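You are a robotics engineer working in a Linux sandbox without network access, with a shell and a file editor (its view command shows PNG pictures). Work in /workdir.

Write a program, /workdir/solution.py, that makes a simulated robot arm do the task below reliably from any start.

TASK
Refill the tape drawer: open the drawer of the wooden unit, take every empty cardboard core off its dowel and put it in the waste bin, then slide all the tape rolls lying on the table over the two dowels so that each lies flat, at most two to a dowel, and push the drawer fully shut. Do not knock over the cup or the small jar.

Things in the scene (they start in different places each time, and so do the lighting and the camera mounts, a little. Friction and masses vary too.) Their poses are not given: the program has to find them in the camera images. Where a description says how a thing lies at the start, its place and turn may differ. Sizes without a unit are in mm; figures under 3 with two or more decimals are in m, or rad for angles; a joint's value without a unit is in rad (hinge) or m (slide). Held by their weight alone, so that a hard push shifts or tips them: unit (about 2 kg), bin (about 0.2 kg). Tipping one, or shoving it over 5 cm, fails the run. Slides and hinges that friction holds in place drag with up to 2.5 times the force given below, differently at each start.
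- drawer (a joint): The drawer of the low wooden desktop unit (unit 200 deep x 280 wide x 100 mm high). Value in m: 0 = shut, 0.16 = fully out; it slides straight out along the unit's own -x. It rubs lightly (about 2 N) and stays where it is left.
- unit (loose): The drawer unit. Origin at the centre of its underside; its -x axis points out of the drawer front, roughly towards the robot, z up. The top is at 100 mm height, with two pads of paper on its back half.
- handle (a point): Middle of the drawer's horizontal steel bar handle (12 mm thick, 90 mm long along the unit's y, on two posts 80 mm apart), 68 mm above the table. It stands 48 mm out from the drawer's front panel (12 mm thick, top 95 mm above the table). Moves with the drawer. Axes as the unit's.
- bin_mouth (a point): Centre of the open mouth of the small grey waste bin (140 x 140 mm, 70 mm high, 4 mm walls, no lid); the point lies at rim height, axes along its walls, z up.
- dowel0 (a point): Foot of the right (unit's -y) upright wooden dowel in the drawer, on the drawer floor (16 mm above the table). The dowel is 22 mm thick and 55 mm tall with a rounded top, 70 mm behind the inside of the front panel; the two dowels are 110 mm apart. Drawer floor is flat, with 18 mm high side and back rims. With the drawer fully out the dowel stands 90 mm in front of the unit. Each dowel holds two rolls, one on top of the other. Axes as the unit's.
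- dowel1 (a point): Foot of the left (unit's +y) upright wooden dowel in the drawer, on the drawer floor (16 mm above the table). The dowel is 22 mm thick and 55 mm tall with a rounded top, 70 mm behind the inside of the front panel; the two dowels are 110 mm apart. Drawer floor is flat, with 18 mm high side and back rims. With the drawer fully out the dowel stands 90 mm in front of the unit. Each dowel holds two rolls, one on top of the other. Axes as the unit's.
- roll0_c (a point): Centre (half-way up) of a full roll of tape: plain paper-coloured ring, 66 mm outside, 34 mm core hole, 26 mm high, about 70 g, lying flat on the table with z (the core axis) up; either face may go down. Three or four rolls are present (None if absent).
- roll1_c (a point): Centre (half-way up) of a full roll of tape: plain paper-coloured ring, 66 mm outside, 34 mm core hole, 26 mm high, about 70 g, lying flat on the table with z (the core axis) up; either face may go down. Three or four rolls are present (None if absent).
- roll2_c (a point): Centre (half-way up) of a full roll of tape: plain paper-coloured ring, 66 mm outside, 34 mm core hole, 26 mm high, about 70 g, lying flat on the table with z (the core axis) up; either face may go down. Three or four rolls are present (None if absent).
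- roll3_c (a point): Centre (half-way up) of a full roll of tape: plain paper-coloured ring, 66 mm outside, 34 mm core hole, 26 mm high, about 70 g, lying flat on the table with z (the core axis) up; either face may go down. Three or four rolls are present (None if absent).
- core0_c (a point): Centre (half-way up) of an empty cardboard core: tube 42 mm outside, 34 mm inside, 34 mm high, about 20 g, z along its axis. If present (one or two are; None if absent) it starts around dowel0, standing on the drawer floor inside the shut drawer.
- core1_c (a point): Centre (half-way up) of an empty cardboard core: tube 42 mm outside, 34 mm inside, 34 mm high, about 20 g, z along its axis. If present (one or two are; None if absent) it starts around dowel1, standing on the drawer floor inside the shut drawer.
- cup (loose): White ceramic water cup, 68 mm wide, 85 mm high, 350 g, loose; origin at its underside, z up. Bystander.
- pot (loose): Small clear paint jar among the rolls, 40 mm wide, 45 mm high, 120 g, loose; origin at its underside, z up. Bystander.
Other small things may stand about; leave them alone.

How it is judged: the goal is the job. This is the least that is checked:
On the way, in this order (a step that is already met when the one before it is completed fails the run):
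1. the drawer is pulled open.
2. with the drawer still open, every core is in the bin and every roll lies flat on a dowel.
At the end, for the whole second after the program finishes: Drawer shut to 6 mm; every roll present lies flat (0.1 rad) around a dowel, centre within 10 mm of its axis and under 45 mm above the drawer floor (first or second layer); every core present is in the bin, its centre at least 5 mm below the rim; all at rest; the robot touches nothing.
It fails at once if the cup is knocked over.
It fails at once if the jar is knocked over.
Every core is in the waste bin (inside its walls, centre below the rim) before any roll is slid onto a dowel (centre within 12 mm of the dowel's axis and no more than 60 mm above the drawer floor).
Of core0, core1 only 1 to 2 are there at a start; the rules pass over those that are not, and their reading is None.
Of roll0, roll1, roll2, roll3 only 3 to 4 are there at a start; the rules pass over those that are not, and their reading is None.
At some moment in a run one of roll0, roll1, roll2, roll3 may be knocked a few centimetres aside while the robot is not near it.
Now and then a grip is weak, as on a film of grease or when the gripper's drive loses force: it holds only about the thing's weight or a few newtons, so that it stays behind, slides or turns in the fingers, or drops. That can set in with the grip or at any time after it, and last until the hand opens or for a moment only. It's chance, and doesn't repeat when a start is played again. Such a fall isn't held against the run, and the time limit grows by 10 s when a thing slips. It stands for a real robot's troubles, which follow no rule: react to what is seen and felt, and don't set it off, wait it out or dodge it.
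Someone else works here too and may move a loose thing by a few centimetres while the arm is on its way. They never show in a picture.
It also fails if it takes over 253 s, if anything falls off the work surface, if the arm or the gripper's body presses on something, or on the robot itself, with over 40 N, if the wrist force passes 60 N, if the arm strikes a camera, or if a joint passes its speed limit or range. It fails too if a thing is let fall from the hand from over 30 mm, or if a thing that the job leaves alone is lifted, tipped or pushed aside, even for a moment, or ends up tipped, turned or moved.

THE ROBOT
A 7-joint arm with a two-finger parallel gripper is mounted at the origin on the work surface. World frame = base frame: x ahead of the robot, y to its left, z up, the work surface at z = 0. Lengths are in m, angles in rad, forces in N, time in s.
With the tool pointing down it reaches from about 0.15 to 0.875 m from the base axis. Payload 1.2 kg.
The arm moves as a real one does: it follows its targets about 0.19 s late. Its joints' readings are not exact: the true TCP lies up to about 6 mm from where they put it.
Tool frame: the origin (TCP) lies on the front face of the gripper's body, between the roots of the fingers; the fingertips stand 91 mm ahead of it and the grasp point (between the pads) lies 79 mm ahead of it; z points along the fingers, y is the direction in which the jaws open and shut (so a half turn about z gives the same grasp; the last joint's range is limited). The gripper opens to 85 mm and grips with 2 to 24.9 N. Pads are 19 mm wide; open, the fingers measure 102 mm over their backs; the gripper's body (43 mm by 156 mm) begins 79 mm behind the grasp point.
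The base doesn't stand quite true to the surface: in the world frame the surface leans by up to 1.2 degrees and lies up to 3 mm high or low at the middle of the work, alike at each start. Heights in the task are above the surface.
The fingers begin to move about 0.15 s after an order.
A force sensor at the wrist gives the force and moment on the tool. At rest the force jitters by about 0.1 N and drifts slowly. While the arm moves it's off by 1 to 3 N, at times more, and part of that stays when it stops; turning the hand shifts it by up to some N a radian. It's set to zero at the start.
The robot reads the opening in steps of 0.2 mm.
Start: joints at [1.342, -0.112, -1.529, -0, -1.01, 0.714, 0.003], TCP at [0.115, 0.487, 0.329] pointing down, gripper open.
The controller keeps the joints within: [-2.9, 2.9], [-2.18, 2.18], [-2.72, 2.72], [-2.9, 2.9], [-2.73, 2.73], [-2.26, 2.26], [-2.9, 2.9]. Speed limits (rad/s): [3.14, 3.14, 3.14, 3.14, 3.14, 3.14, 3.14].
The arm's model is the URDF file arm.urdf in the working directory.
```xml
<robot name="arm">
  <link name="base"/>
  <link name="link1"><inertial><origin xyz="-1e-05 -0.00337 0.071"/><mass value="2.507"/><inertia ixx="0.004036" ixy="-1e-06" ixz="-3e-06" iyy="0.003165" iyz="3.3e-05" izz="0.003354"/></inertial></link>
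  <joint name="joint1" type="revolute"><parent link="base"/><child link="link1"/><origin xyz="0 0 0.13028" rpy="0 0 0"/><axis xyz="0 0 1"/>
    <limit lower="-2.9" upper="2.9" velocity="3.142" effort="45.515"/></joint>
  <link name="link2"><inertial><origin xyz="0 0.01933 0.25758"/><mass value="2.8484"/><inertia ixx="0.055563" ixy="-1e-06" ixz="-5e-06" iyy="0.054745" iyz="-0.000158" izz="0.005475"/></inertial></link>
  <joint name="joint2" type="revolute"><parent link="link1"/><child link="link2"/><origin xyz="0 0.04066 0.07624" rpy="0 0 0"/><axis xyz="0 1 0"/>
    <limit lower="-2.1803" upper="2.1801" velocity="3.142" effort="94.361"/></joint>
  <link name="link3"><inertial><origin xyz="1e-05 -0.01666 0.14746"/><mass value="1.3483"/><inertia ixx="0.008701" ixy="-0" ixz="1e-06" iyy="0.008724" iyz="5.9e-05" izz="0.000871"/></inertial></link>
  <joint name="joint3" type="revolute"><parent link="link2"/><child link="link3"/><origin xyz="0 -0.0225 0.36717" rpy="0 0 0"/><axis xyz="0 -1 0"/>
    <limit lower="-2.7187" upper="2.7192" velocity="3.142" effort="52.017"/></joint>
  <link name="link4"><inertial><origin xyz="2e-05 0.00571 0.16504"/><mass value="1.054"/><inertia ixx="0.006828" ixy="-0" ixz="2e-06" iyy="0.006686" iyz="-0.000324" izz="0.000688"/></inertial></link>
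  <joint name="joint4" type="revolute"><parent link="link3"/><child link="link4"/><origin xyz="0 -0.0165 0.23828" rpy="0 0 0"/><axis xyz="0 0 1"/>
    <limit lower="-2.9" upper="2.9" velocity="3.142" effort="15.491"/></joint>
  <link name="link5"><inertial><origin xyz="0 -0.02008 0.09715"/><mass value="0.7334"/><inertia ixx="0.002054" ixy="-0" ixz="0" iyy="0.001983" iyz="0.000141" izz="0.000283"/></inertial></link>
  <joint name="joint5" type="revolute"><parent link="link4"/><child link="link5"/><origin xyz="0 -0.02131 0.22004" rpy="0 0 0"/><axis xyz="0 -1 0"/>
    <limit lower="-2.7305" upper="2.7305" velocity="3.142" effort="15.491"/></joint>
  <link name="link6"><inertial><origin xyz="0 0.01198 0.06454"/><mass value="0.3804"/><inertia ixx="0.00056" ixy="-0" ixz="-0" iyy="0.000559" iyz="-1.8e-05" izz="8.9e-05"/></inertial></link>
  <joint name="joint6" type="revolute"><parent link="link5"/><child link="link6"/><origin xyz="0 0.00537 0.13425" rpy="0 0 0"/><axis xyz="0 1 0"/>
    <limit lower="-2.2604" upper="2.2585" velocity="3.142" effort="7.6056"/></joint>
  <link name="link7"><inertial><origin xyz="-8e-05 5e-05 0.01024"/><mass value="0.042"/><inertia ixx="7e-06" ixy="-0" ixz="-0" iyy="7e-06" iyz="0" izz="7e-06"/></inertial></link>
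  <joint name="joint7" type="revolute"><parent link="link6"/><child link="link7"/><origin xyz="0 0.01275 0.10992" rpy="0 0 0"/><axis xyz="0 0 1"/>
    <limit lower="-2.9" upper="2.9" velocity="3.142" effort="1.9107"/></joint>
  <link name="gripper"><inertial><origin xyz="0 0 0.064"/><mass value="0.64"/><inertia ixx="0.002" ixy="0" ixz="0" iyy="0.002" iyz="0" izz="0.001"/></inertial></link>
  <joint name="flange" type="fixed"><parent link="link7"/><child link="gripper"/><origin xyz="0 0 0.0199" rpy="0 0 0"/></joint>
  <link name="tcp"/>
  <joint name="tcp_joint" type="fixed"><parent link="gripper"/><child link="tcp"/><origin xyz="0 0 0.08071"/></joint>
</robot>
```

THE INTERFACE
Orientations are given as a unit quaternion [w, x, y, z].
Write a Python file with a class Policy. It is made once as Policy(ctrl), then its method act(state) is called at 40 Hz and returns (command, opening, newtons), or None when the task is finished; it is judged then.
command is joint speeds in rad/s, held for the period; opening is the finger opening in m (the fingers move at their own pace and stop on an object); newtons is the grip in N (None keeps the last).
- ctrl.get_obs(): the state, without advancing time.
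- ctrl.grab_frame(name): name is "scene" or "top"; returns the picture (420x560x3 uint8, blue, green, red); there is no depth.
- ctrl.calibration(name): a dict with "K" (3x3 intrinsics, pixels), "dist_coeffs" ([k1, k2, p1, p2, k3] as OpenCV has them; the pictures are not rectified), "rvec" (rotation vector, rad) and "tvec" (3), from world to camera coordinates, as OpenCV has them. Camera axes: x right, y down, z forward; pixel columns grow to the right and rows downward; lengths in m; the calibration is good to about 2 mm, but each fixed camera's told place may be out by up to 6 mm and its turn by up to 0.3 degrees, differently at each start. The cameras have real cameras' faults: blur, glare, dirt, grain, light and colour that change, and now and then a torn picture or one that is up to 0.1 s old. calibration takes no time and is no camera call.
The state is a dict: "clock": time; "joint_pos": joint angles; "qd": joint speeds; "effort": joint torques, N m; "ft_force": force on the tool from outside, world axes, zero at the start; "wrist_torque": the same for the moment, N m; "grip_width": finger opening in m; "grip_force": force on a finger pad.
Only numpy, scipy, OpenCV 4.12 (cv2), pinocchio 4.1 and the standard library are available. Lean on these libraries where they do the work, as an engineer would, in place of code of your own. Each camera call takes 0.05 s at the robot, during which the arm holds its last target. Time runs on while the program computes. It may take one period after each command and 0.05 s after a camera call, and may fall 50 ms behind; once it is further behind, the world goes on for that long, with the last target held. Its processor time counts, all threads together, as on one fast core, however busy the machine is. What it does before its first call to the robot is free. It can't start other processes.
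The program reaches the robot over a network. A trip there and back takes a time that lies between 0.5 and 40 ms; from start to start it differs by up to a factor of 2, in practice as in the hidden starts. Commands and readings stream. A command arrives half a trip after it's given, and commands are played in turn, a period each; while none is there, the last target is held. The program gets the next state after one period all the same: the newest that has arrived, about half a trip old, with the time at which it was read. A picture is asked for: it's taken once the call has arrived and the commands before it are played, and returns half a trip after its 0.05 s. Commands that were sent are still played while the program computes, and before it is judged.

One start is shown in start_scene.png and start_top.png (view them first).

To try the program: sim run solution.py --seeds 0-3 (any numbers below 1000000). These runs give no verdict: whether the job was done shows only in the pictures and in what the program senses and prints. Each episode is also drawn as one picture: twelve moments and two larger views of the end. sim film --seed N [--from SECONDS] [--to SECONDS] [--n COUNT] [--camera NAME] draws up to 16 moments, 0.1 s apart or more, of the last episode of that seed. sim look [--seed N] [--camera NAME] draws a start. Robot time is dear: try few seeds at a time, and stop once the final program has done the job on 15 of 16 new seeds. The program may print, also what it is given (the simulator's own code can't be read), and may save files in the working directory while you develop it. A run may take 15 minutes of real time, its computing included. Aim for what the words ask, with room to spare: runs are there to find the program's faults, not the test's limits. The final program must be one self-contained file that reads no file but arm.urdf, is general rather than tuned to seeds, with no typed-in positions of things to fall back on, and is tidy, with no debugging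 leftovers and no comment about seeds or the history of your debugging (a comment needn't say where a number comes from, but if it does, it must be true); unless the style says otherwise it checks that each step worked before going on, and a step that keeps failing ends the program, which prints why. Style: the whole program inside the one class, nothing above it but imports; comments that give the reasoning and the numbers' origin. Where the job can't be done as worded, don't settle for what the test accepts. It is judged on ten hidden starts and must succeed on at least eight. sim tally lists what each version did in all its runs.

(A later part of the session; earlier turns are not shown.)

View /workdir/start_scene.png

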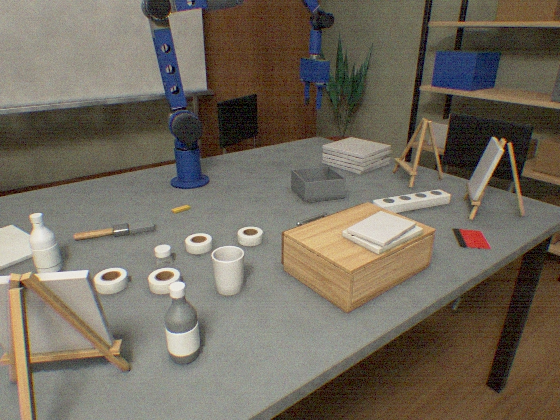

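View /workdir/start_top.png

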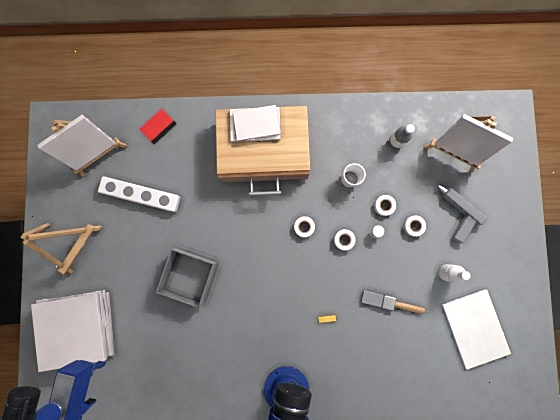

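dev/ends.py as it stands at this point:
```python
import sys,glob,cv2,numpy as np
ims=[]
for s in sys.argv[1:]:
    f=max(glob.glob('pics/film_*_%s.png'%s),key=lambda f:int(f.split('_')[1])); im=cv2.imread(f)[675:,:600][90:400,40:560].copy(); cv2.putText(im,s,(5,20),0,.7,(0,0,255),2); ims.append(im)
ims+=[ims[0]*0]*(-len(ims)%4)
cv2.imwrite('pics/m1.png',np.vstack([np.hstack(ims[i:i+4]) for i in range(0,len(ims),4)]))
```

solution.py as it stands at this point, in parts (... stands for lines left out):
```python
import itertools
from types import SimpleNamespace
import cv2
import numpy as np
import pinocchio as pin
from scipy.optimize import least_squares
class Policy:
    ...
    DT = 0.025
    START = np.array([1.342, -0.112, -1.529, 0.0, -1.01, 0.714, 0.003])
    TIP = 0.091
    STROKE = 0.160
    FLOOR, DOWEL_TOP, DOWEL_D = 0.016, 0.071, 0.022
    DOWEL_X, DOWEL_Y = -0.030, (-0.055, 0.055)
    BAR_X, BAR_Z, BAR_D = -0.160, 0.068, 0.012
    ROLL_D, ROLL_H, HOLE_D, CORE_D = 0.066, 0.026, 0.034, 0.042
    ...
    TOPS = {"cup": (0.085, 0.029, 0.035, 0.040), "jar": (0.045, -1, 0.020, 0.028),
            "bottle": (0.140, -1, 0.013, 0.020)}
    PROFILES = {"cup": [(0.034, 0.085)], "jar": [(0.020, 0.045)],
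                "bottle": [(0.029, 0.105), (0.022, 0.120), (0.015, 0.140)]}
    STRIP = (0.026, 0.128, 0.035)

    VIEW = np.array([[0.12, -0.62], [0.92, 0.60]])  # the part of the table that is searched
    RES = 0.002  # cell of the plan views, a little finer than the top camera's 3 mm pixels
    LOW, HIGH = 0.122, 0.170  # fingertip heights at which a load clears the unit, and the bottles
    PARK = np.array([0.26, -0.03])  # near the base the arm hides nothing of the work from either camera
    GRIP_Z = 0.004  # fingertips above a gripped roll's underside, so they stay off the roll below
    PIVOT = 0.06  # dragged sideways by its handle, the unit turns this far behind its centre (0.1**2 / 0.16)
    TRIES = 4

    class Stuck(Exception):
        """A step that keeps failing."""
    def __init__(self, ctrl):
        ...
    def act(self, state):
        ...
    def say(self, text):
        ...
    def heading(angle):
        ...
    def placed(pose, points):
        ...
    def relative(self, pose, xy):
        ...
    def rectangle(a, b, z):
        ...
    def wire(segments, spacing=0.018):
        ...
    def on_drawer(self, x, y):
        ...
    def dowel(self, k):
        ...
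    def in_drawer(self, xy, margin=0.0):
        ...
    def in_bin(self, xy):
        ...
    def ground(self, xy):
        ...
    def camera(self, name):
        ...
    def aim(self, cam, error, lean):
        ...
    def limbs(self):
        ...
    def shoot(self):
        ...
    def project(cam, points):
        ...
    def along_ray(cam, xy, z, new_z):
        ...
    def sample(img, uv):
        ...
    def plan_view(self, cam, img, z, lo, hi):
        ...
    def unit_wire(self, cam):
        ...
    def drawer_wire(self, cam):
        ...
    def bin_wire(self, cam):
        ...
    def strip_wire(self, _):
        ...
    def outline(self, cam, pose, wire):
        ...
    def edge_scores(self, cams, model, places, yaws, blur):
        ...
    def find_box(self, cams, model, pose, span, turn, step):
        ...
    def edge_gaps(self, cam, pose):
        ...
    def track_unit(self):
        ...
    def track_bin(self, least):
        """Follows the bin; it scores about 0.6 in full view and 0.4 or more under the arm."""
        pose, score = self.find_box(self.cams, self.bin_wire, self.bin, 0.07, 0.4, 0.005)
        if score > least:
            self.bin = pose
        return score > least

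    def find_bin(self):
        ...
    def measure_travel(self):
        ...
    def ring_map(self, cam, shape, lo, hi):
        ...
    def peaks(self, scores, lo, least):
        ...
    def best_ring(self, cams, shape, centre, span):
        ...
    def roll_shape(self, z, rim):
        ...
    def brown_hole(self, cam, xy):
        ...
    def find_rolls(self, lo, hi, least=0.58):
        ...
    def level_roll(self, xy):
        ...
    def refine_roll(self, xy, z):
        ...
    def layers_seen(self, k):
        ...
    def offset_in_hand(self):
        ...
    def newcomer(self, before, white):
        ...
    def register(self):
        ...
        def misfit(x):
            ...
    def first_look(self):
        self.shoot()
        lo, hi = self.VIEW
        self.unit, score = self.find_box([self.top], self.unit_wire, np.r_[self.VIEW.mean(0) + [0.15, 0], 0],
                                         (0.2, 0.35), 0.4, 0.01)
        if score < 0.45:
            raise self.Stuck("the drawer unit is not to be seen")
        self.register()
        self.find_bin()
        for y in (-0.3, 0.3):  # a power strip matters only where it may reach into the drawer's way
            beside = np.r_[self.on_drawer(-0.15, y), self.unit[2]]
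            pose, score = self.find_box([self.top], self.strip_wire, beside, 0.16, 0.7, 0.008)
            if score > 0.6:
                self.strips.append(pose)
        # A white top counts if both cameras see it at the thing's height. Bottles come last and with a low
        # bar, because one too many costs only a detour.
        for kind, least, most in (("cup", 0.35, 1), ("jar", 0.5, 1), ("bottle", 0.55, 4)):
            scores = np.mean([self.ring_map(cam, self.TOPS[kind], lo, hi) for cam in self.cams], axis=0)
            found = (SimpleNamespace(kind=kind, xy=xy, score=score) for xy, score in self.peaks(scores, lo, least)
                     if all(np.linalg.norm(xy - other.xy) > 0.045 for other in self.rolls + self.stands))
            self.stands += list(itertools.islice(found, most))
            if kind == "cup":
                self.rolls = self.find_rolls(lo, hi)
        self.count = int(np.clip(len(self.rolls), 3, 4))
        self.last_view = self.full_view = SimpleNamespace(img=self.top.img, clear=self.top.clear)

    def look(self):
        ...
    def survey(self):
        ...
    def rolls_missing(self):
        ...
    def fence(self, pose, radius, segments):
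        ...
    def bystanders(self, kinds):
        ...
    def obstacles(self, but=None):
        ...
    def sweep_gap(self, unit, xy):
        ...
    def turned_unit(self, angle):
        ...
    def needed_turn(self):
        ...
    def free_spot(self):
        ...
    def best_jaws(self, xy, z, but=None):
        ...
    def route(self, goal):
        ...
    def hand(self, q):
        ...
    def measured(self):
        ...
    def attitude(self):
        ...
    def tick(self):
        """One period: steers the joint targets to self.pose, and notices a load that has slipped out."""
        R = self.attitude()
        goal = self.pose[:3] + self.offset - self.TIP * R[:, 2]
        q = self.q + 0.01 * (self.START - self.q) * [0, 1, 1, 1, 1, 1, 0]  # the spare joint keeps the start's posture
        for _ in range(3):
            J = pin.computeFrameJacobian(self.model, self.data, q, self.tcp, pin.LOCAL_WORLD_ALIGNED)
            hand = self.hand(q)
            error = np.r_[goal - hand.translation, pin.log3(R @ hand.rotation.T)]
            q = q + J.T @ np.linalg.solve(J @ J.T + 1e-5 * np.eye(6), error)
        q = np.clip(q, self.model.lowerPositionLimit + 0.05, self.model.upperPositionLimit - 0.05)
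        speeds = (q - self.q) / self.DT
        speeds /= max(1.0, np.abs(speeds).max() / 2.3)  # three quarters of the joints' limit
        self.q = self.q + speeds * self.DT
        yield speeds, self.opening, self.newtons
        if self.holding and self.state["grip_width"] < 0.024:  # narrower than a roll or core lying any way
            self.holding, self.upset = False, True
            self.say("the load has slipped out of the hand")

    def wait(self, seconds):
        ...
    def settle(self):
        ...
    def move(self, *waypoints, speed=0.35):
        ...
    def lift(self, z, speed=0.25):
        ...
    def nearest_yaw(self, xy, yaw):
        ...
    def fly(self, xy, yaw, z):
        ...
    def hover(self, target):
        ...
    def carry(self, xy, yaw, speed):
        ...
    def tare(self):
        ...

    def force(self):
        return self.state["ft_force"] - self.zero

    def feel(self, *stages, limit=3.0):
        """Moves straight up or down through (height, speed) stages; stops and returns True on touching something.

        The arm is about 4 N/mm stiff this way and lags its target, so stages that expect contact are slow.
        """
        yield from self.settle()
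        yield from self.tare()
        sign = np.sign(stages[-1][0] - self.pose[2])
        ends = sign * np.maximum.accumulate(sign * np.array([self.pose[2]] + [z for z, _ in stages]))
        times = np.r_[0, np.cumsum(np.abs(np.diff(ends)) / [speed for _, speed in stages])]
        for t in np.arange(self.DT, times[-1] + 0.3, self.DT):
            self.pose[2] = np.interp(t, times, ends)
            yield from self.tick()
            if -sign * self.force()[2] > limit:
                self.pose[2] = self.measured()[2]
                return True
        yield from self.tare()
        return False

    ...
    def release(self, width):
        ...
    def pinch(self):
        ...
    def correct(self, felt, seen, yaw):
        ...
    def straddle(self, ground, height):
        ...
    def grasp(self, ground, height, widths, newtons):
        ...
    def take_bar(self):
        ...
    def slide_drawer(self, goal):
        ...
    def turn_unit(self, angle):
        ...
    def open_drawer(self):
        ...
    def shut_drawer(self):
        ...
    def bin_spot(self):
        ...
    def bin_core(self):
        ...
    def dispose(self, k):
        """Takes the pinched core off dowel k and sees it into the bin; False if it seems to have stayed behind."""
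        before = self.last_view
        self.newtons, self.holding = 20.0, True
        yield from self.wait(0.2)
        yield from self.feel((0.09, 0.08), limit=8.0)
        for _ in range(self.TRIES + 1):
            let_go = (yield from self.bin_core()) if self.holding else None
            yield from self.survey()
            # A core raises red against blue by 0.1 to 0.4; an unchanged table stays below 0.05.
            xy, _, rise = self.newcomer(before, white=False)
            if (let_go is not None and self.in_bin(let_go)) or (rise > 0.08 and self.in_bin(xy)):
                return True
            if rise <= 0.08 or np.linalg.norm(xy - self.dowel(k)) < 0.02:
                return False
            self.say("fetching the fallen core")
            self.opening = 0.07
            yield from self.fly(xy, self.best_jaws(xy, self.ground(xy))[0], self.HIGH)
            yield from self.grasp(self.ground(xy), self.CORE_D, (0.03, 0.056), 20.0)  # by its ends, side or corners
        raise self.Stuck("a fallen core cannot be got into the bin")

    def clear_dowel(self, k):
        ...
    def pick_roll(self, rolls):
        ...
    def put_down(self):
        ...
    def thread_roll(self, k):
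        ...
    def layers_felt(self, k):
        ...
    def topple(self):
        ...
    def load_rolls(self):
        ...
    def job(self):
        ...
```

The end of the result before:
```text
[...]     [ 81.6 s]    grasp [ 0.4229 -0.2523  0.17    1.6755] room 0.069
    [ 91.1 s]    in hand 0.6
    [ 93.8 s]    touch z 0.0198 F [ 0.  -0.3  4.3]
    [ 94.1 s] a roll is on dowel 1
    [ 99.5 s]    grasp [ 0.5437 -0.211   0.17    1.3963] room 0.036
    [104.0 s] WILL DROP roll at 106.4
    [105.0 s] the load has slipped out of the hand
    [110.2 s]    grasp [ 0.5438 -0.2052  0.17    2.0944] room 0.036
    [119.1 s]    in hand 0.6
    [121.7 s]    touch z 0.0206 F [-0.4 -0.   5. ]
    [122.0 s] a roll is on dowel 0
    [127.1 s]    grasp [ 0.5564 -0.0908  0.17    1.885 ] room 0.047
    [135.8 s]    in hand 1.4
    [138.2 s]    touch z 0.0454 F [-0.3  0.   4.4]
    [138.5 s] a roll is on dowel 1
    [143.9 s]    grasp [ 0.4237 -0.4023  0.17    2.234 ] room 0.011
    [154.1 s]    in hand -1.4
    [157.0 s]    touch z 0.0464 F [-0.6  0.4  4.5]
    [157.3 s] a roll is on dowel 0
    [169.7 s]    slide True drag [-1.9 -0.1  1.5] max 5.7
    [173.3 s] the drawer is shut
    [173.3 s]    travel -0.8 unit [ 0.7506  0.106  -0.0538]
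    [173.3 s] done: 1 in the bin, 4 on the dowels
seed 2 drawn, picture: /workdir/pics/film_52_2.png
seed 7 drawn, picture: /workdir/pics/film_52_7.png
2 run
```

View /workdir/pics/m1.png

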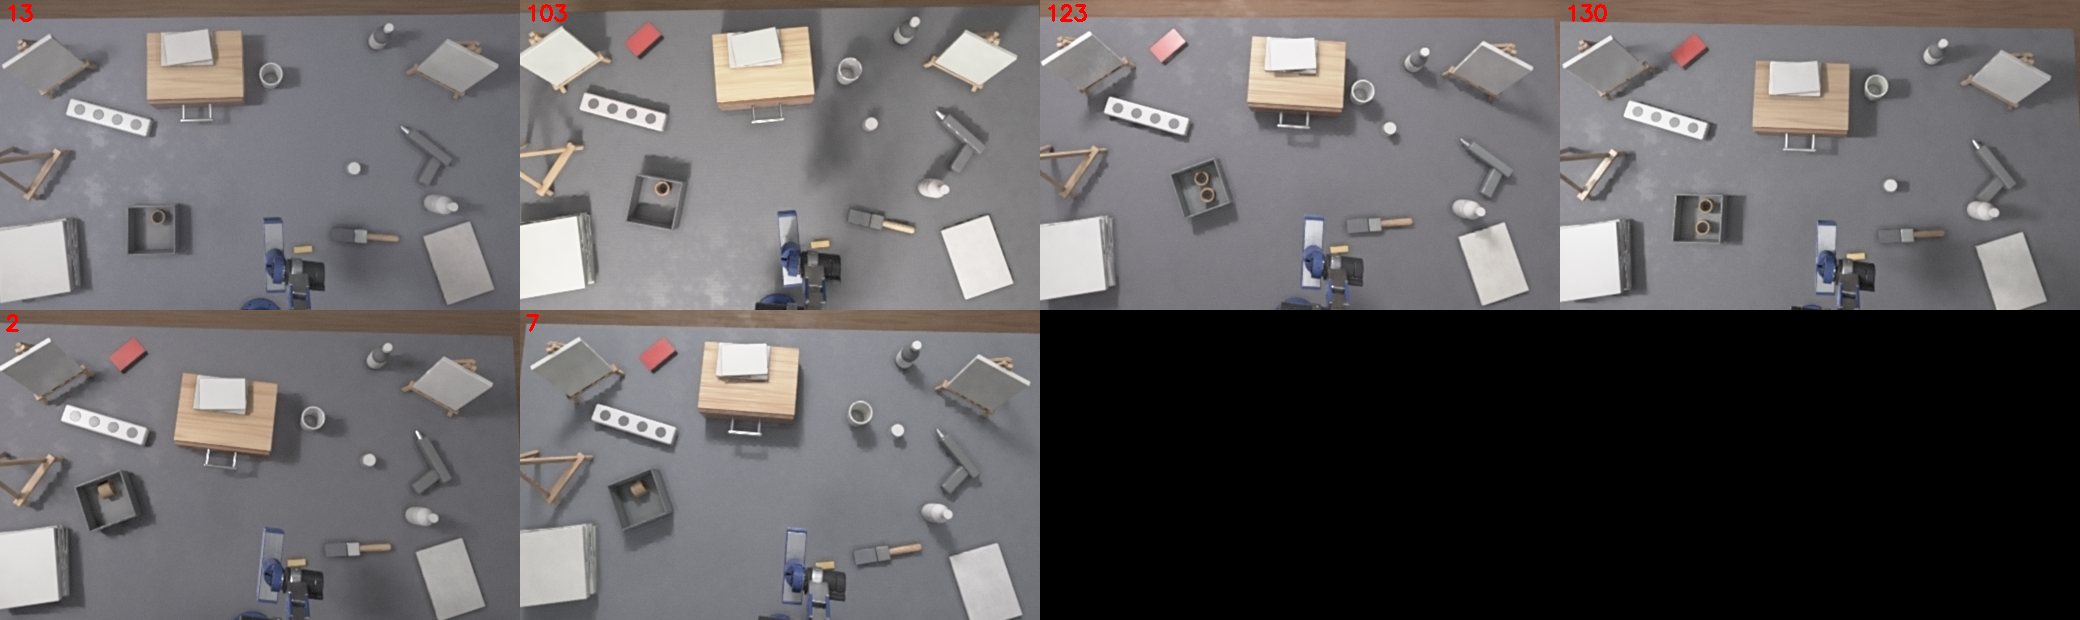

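```bash
cd /workdir; python3 - <<'E'
exec(open('dev/ed.py').read())
sub('''            self.holding, self.upset = False, True
''','''            self.holding, self.upset = False, True
            self.opening = 0.06  # or the jaws might clamp a dowel and lift the unit by it
''')
sub('''        yield from self.feel((0.09, 0.08), limit=8.0)
''','''        if (yield from self.feel((0.09, 0.05), limit=6.0)):  # caught on the dowel
            yield from self.release(0.076)
''')
sub("PARK = np.array([0.26, -0.03])  # near the base the arm hides nothing of the work from either camera","PARK = np.array([0.23, 0.07])  # near the base, the arm hides next to nothing of the work from either camera")
sub("The arm is about 4 N/mm stiff this way and lags its target, so stages that expect contact are slow.","The arm lags its target and presses with about 2 N per mm of overshoot, so stages that expect contact are slow.")
sub("it scores about 0.6 in full view and 0.4 or more under the arm.","it scores about 0.6 in full view and about 0.5 under the arm.")
sub('''            if kind == "cup":
''','''            if kind == "cup":  # from above it looks like a roll, so it has to be known first
''')
save()
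E
awk 'length>120' solution.py; sim run solution.py --seeds 1000-1007 2>&1 | tee f1.txt; python3 dev/ends.py $(seq 1000 1007)
```

View /workdir/pics/m1.png

```text
seed 1000: ran (135.43 s, 2.37 s of it while the program computed)
  peaks (forces smoothed over 0.04 s; joint_speed as a share of its limit): {'wrist_N': 9.84, 'joint_speed': 0.49}; upsets: ['bin was moved 30 mm at 2.5 s', 'roll0 knocked at 51.8 s']
  printed:
    [  0.0 s] 3 rolls on the table
    [ 19.0 s] the drawer is 160 mm open
    [ 45.2 s] the core from dowel 1 is in the bin
    [ 71.8 s] a roll is on dowel 1
    [ 82.7 s] the load has slipped out of the hand
    [101.0 s] a roll is on dowel 0
    [117.8 s] a roll is on dowel 1
    [134.1 s] the drawer is shut
    [134.1 s] done: 1 in the bin, 3 on the dowels
seed 1001: ran (141.95 s, 1.77 s of it while the program computed)
  peaks (forces smoothed over 0.04 s; joint_speed as a share of its limit): {'wrist_N': 9.21, 'joint_speed': 0.67}; upsets: ['bin was moved 31 mm at 28.6 s', 'roll1 knocked at 52.0 s']
  printed:
    [  0.0 s] 3 rolls on the table
    [ 17.3 s] the drawer is 159 mm open
    [ 37.0 s] the core from dowel 0 is in the bin
    [ 63.2 s] the core from dowel 1 is in the bin
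    [ 88.6 s] a roll is on dowel 1
    [106.1 s] a roll is on dowel 0
    [124.8 s] a roll is on dowel 1
    [140.7 s] the drawer is shut
    [140.7 s] done: 2 in the bin, 3 on the dowels
seed 1002: ran (133.28 s, 1.66 s of it while the program computed)
  peaks (forces smoothed over 0.04 s; joint_speed as a share of its limit): {'wrist_N': 9.03, 'joint_speed': 0.58}; upsets: ['roll0 knocked at 45.2 s']
  printed:
    [  0.0 s] 3 rolls on the table
    [ 17.7 s] the drawer is 159 mm open
    [ 36.8 s] the core from dowel 0 is in the bin
    [ 71.5 s] a roll is on dowel 1
    [ 82.4 s] the load has slipped out of the hand
    [ 99.6 s] a roll is on dowel 0
    [116.4 s] a roll is on dowel 1
    [132.0 s] the drawer is shut
    [132.0 s] done: 1 in the bin, 3 on the dowels
seed 1003: ran (162.89 s, 2.16 s of it while the program computed)
  peaks (forces smoothed over 0.04 s; joint_speed as a share of its limit): {'wrist_N': 8.47, 'joint_speed': 0.79}; upsets: ['bin was moved 34 mm at 2.1 s', 'roll1 knocked at 9.5 s']
  printed:
    [  0.0 s] 4 rolls on the table
    [ 18.6 s] the drawer is 160 mm open
    [ 38.1 s] the core from dowel 0 is in the bin
    [ 65.7 s] the core from dowel 1 is in the bin
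    [ 90.4 s] a roll is on dowel 1
    [109.1 s] a roll is on dowel 0
    [126.9 s] a roll is on dowel 1
    [145.3 s] a roll is on dowel 0
    [161.6 s] the drawer is shut
    [161.6 s] done: 2 in the bin, 4 on the dowels
seed 1004: ran (140.48 s, 1.98 s of it while the program computed)
  peaks (forces smoothed over 0.04 s; joint_speed as a share of its limit): {'wrist_N': 9.92, 'joint_speed': 0.52}; upsets: ['roll3 knocked at 8.8 s', 'bin was moved 32 mm at 46.3 s']
  printed:
    [  0.0 s] 3 rolls on the table
    [  0.0 s] moving a roll out of the drawer's way
    [ 34.2 s] the drawer is 159 mm open
    [ 55.1 s] the core from dowel 0 is in the bin
    [ 89.7 s] a roll is on dowel 1
    [106.2 s] a roll is on dowel 0
    [122.5 s] a roll is on dowel 1
    [139.2 s] the drawer is shut
    [139.2 s] done: 1 in the bin, 3 on the dowels
seed 1005: ran (157.72 s, 2.14 s of it while the program computed)
  peaks (forces smoothed over 0.04 s; joint_speed as a share of its limit): {'wrist_N': 9.13, 'joint_speed': 0.57}
  printed:
    [  0.0 s] 4 rolls on the table
    [ 18.0 s] the drawer is 159 mm open
    [ 36.0 s] the core from dowel 0 is in the bin
    [ 62.0 s] the core from dowel 1 is in the bin
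    [ 88.0 s] a roll is on dowel 1
    [106.6 s] a roll is on dowel 0
    [123.7 s] a roll is on dowel 1
    [140.7 s] a roll is on dowel 0
    [156.4 s] the drawer is shut
    [156.4 s] done: 2 in the bin, 4 on the dowels
seed 1006: ran (151.77 s, 2.33 s of it while the program computed)
  peaks (forces smoothed over 0.04 s; joint_speed as a share of its limit): {'wrist_N': 9.73, 'joint_speed': 0.67}; upsets: ['bin was moved 27 mm at 2.5 s', 'roll1 knocked at 30.8 s']
  printed:
    [  0.0 s] 4 rolls on the table
    [ 17.7 s] the drawer is 159 mm open
    [ 44.4 s] the core from dowel 1 is in the bin
    [ 63.1 s] the load has slipped out of the hand
    [ 82.7 s] a roll is on dowel 1
    [ 99.8 s] a roll is on dowel 0
    [117.4 s] a roll is on dowel 1
    [133.8 s] a roll is on dowel 0
    [150.5 s] the drawer is shut
    [150.5 s] done: 1 in the bin, 4 on the dowels
seed 1007: ran (173.55 s, 2.76 s of it while the program computed)
  peaks (forces smoothed over 0.04 s; joint_speed as a share of its limit): {'wrist_N': 9.45, 'joint_speed': 0.73}; upsets: ['bin was moved 19 mm at 2.5 s', 'roll0 knocked at 21.7 s']
  printed:
    [  0.0 s] 4 rolls on the table
    [  0.0 s] moving a roll out of the drawer's way
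    [ 33.9 s] the drawer is 158 mm open
    [ 52.8 s] the core from dowel 0 is in the bin
    [ 78.1 s] the core from dowel 1 is in the bin
    [105.1 s] a roll is on dowel 1
    [121.4 s] a roll is on dowel 0
    [139.5 s] a roll is on dowel 1
    [156.1 s] a roll is on dowel 0
    [172.2 s] the drawer is shut
    [172.2 s] done: 2 in the bin, 4 on the dowels
seed 1000 drawn, picture: /workdir/pics/film_60_1000.png
seed 1001 drawn, picture: /workdir/pics/film_60_1001.png
seed 1002 drawn, picture: /workdir/pics/film_60_1002.png
seed 1003 drawn, picture: /workdir/pics/film_60_1003.png
seed 1004 drawn, picture: /workdir/pics/film_60_1004.png
seed 1005 drawn, picture: /workdir/pics/film_60_1005.png
seed 1006 drawn, picture: /workdir/pics/film_60_1006.png
seed 1007 drawn, picture: /workdir/pics/film_60_1007.png
8 run
```

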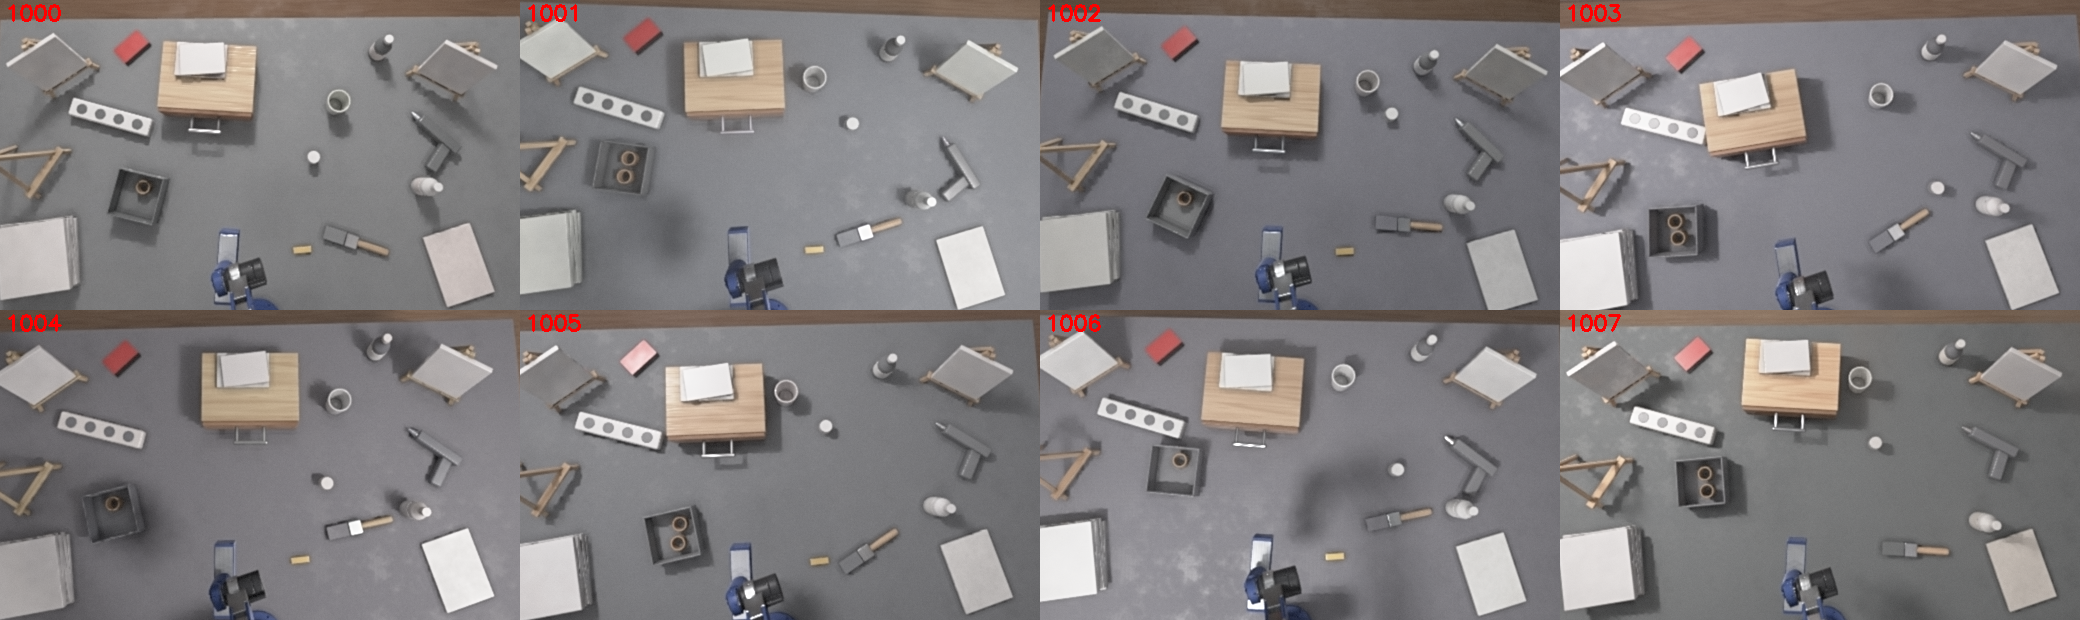

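```bash
cd /workdir; sim film --seed 1000 --from 80.5 --to 83.5 --n 8; sim film --seed 1002 --from 80.2 --to 83.2 --n 8; sim film --seed 1006 --from 60.9 --to 63.9 --n 8; ls -t pics | head -3; python3 - <<'E'
import cv2,glob,numpy as np
R=[]
for s in (1000,1002,1006):
    im=cv2.imread(sorted(glob.glob('pics/part_*_%d.png'%s))[-1]); print(im.shape); h,w=im.shape[0]//2,im.shape[1]//4
    R.append(np.hstack([cv2.resize(im[r*h+int(.3*h):r*h+int(.8*h),c*w+int(.05*w):c*w+int(.55*w)],(300,225),interpolation=2) for r,c in ((0,1),(0,2),(0,3),(1,0),(1,1),(1,2))]))
cv2.imwrite('pics/m.png',np.vstack(R))
E
```

View /workdir/pics/m.png

```text
picture: /workdir/pics/part_2_1000.png
picture: /workdir/pics/part_3_1002.png
picture: /workdir/pics/part_4_1006.png
part_4_1006.png
part_3_1002.png
part_2_1000.png
(900, 1200, 3)
(900, 1200, 3)
(900, 1200, 3)
```

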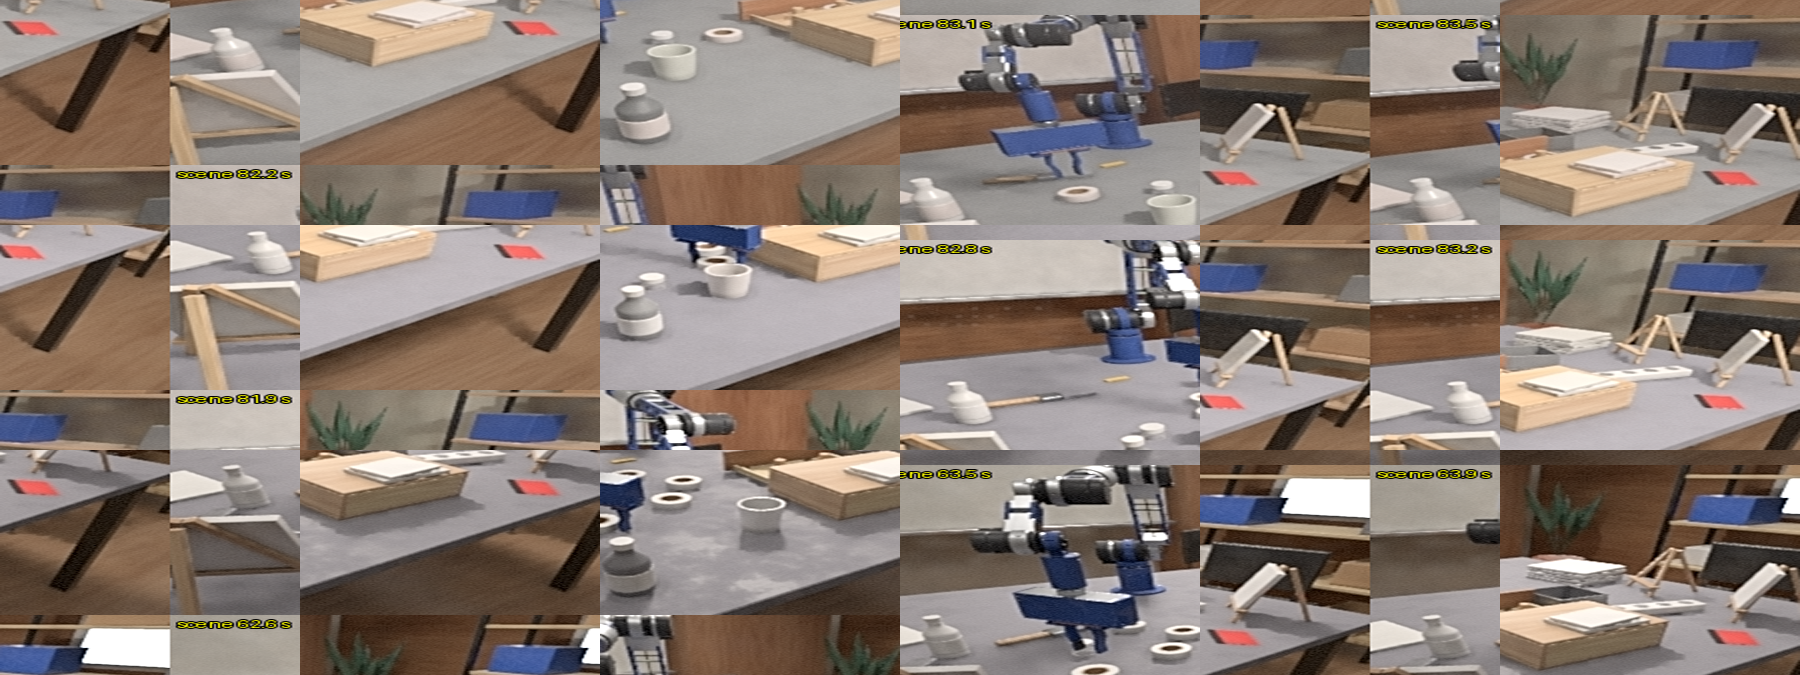

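View /workdir/pics/part_2_1000.png

View /workdir/pics/part_4_1006.png

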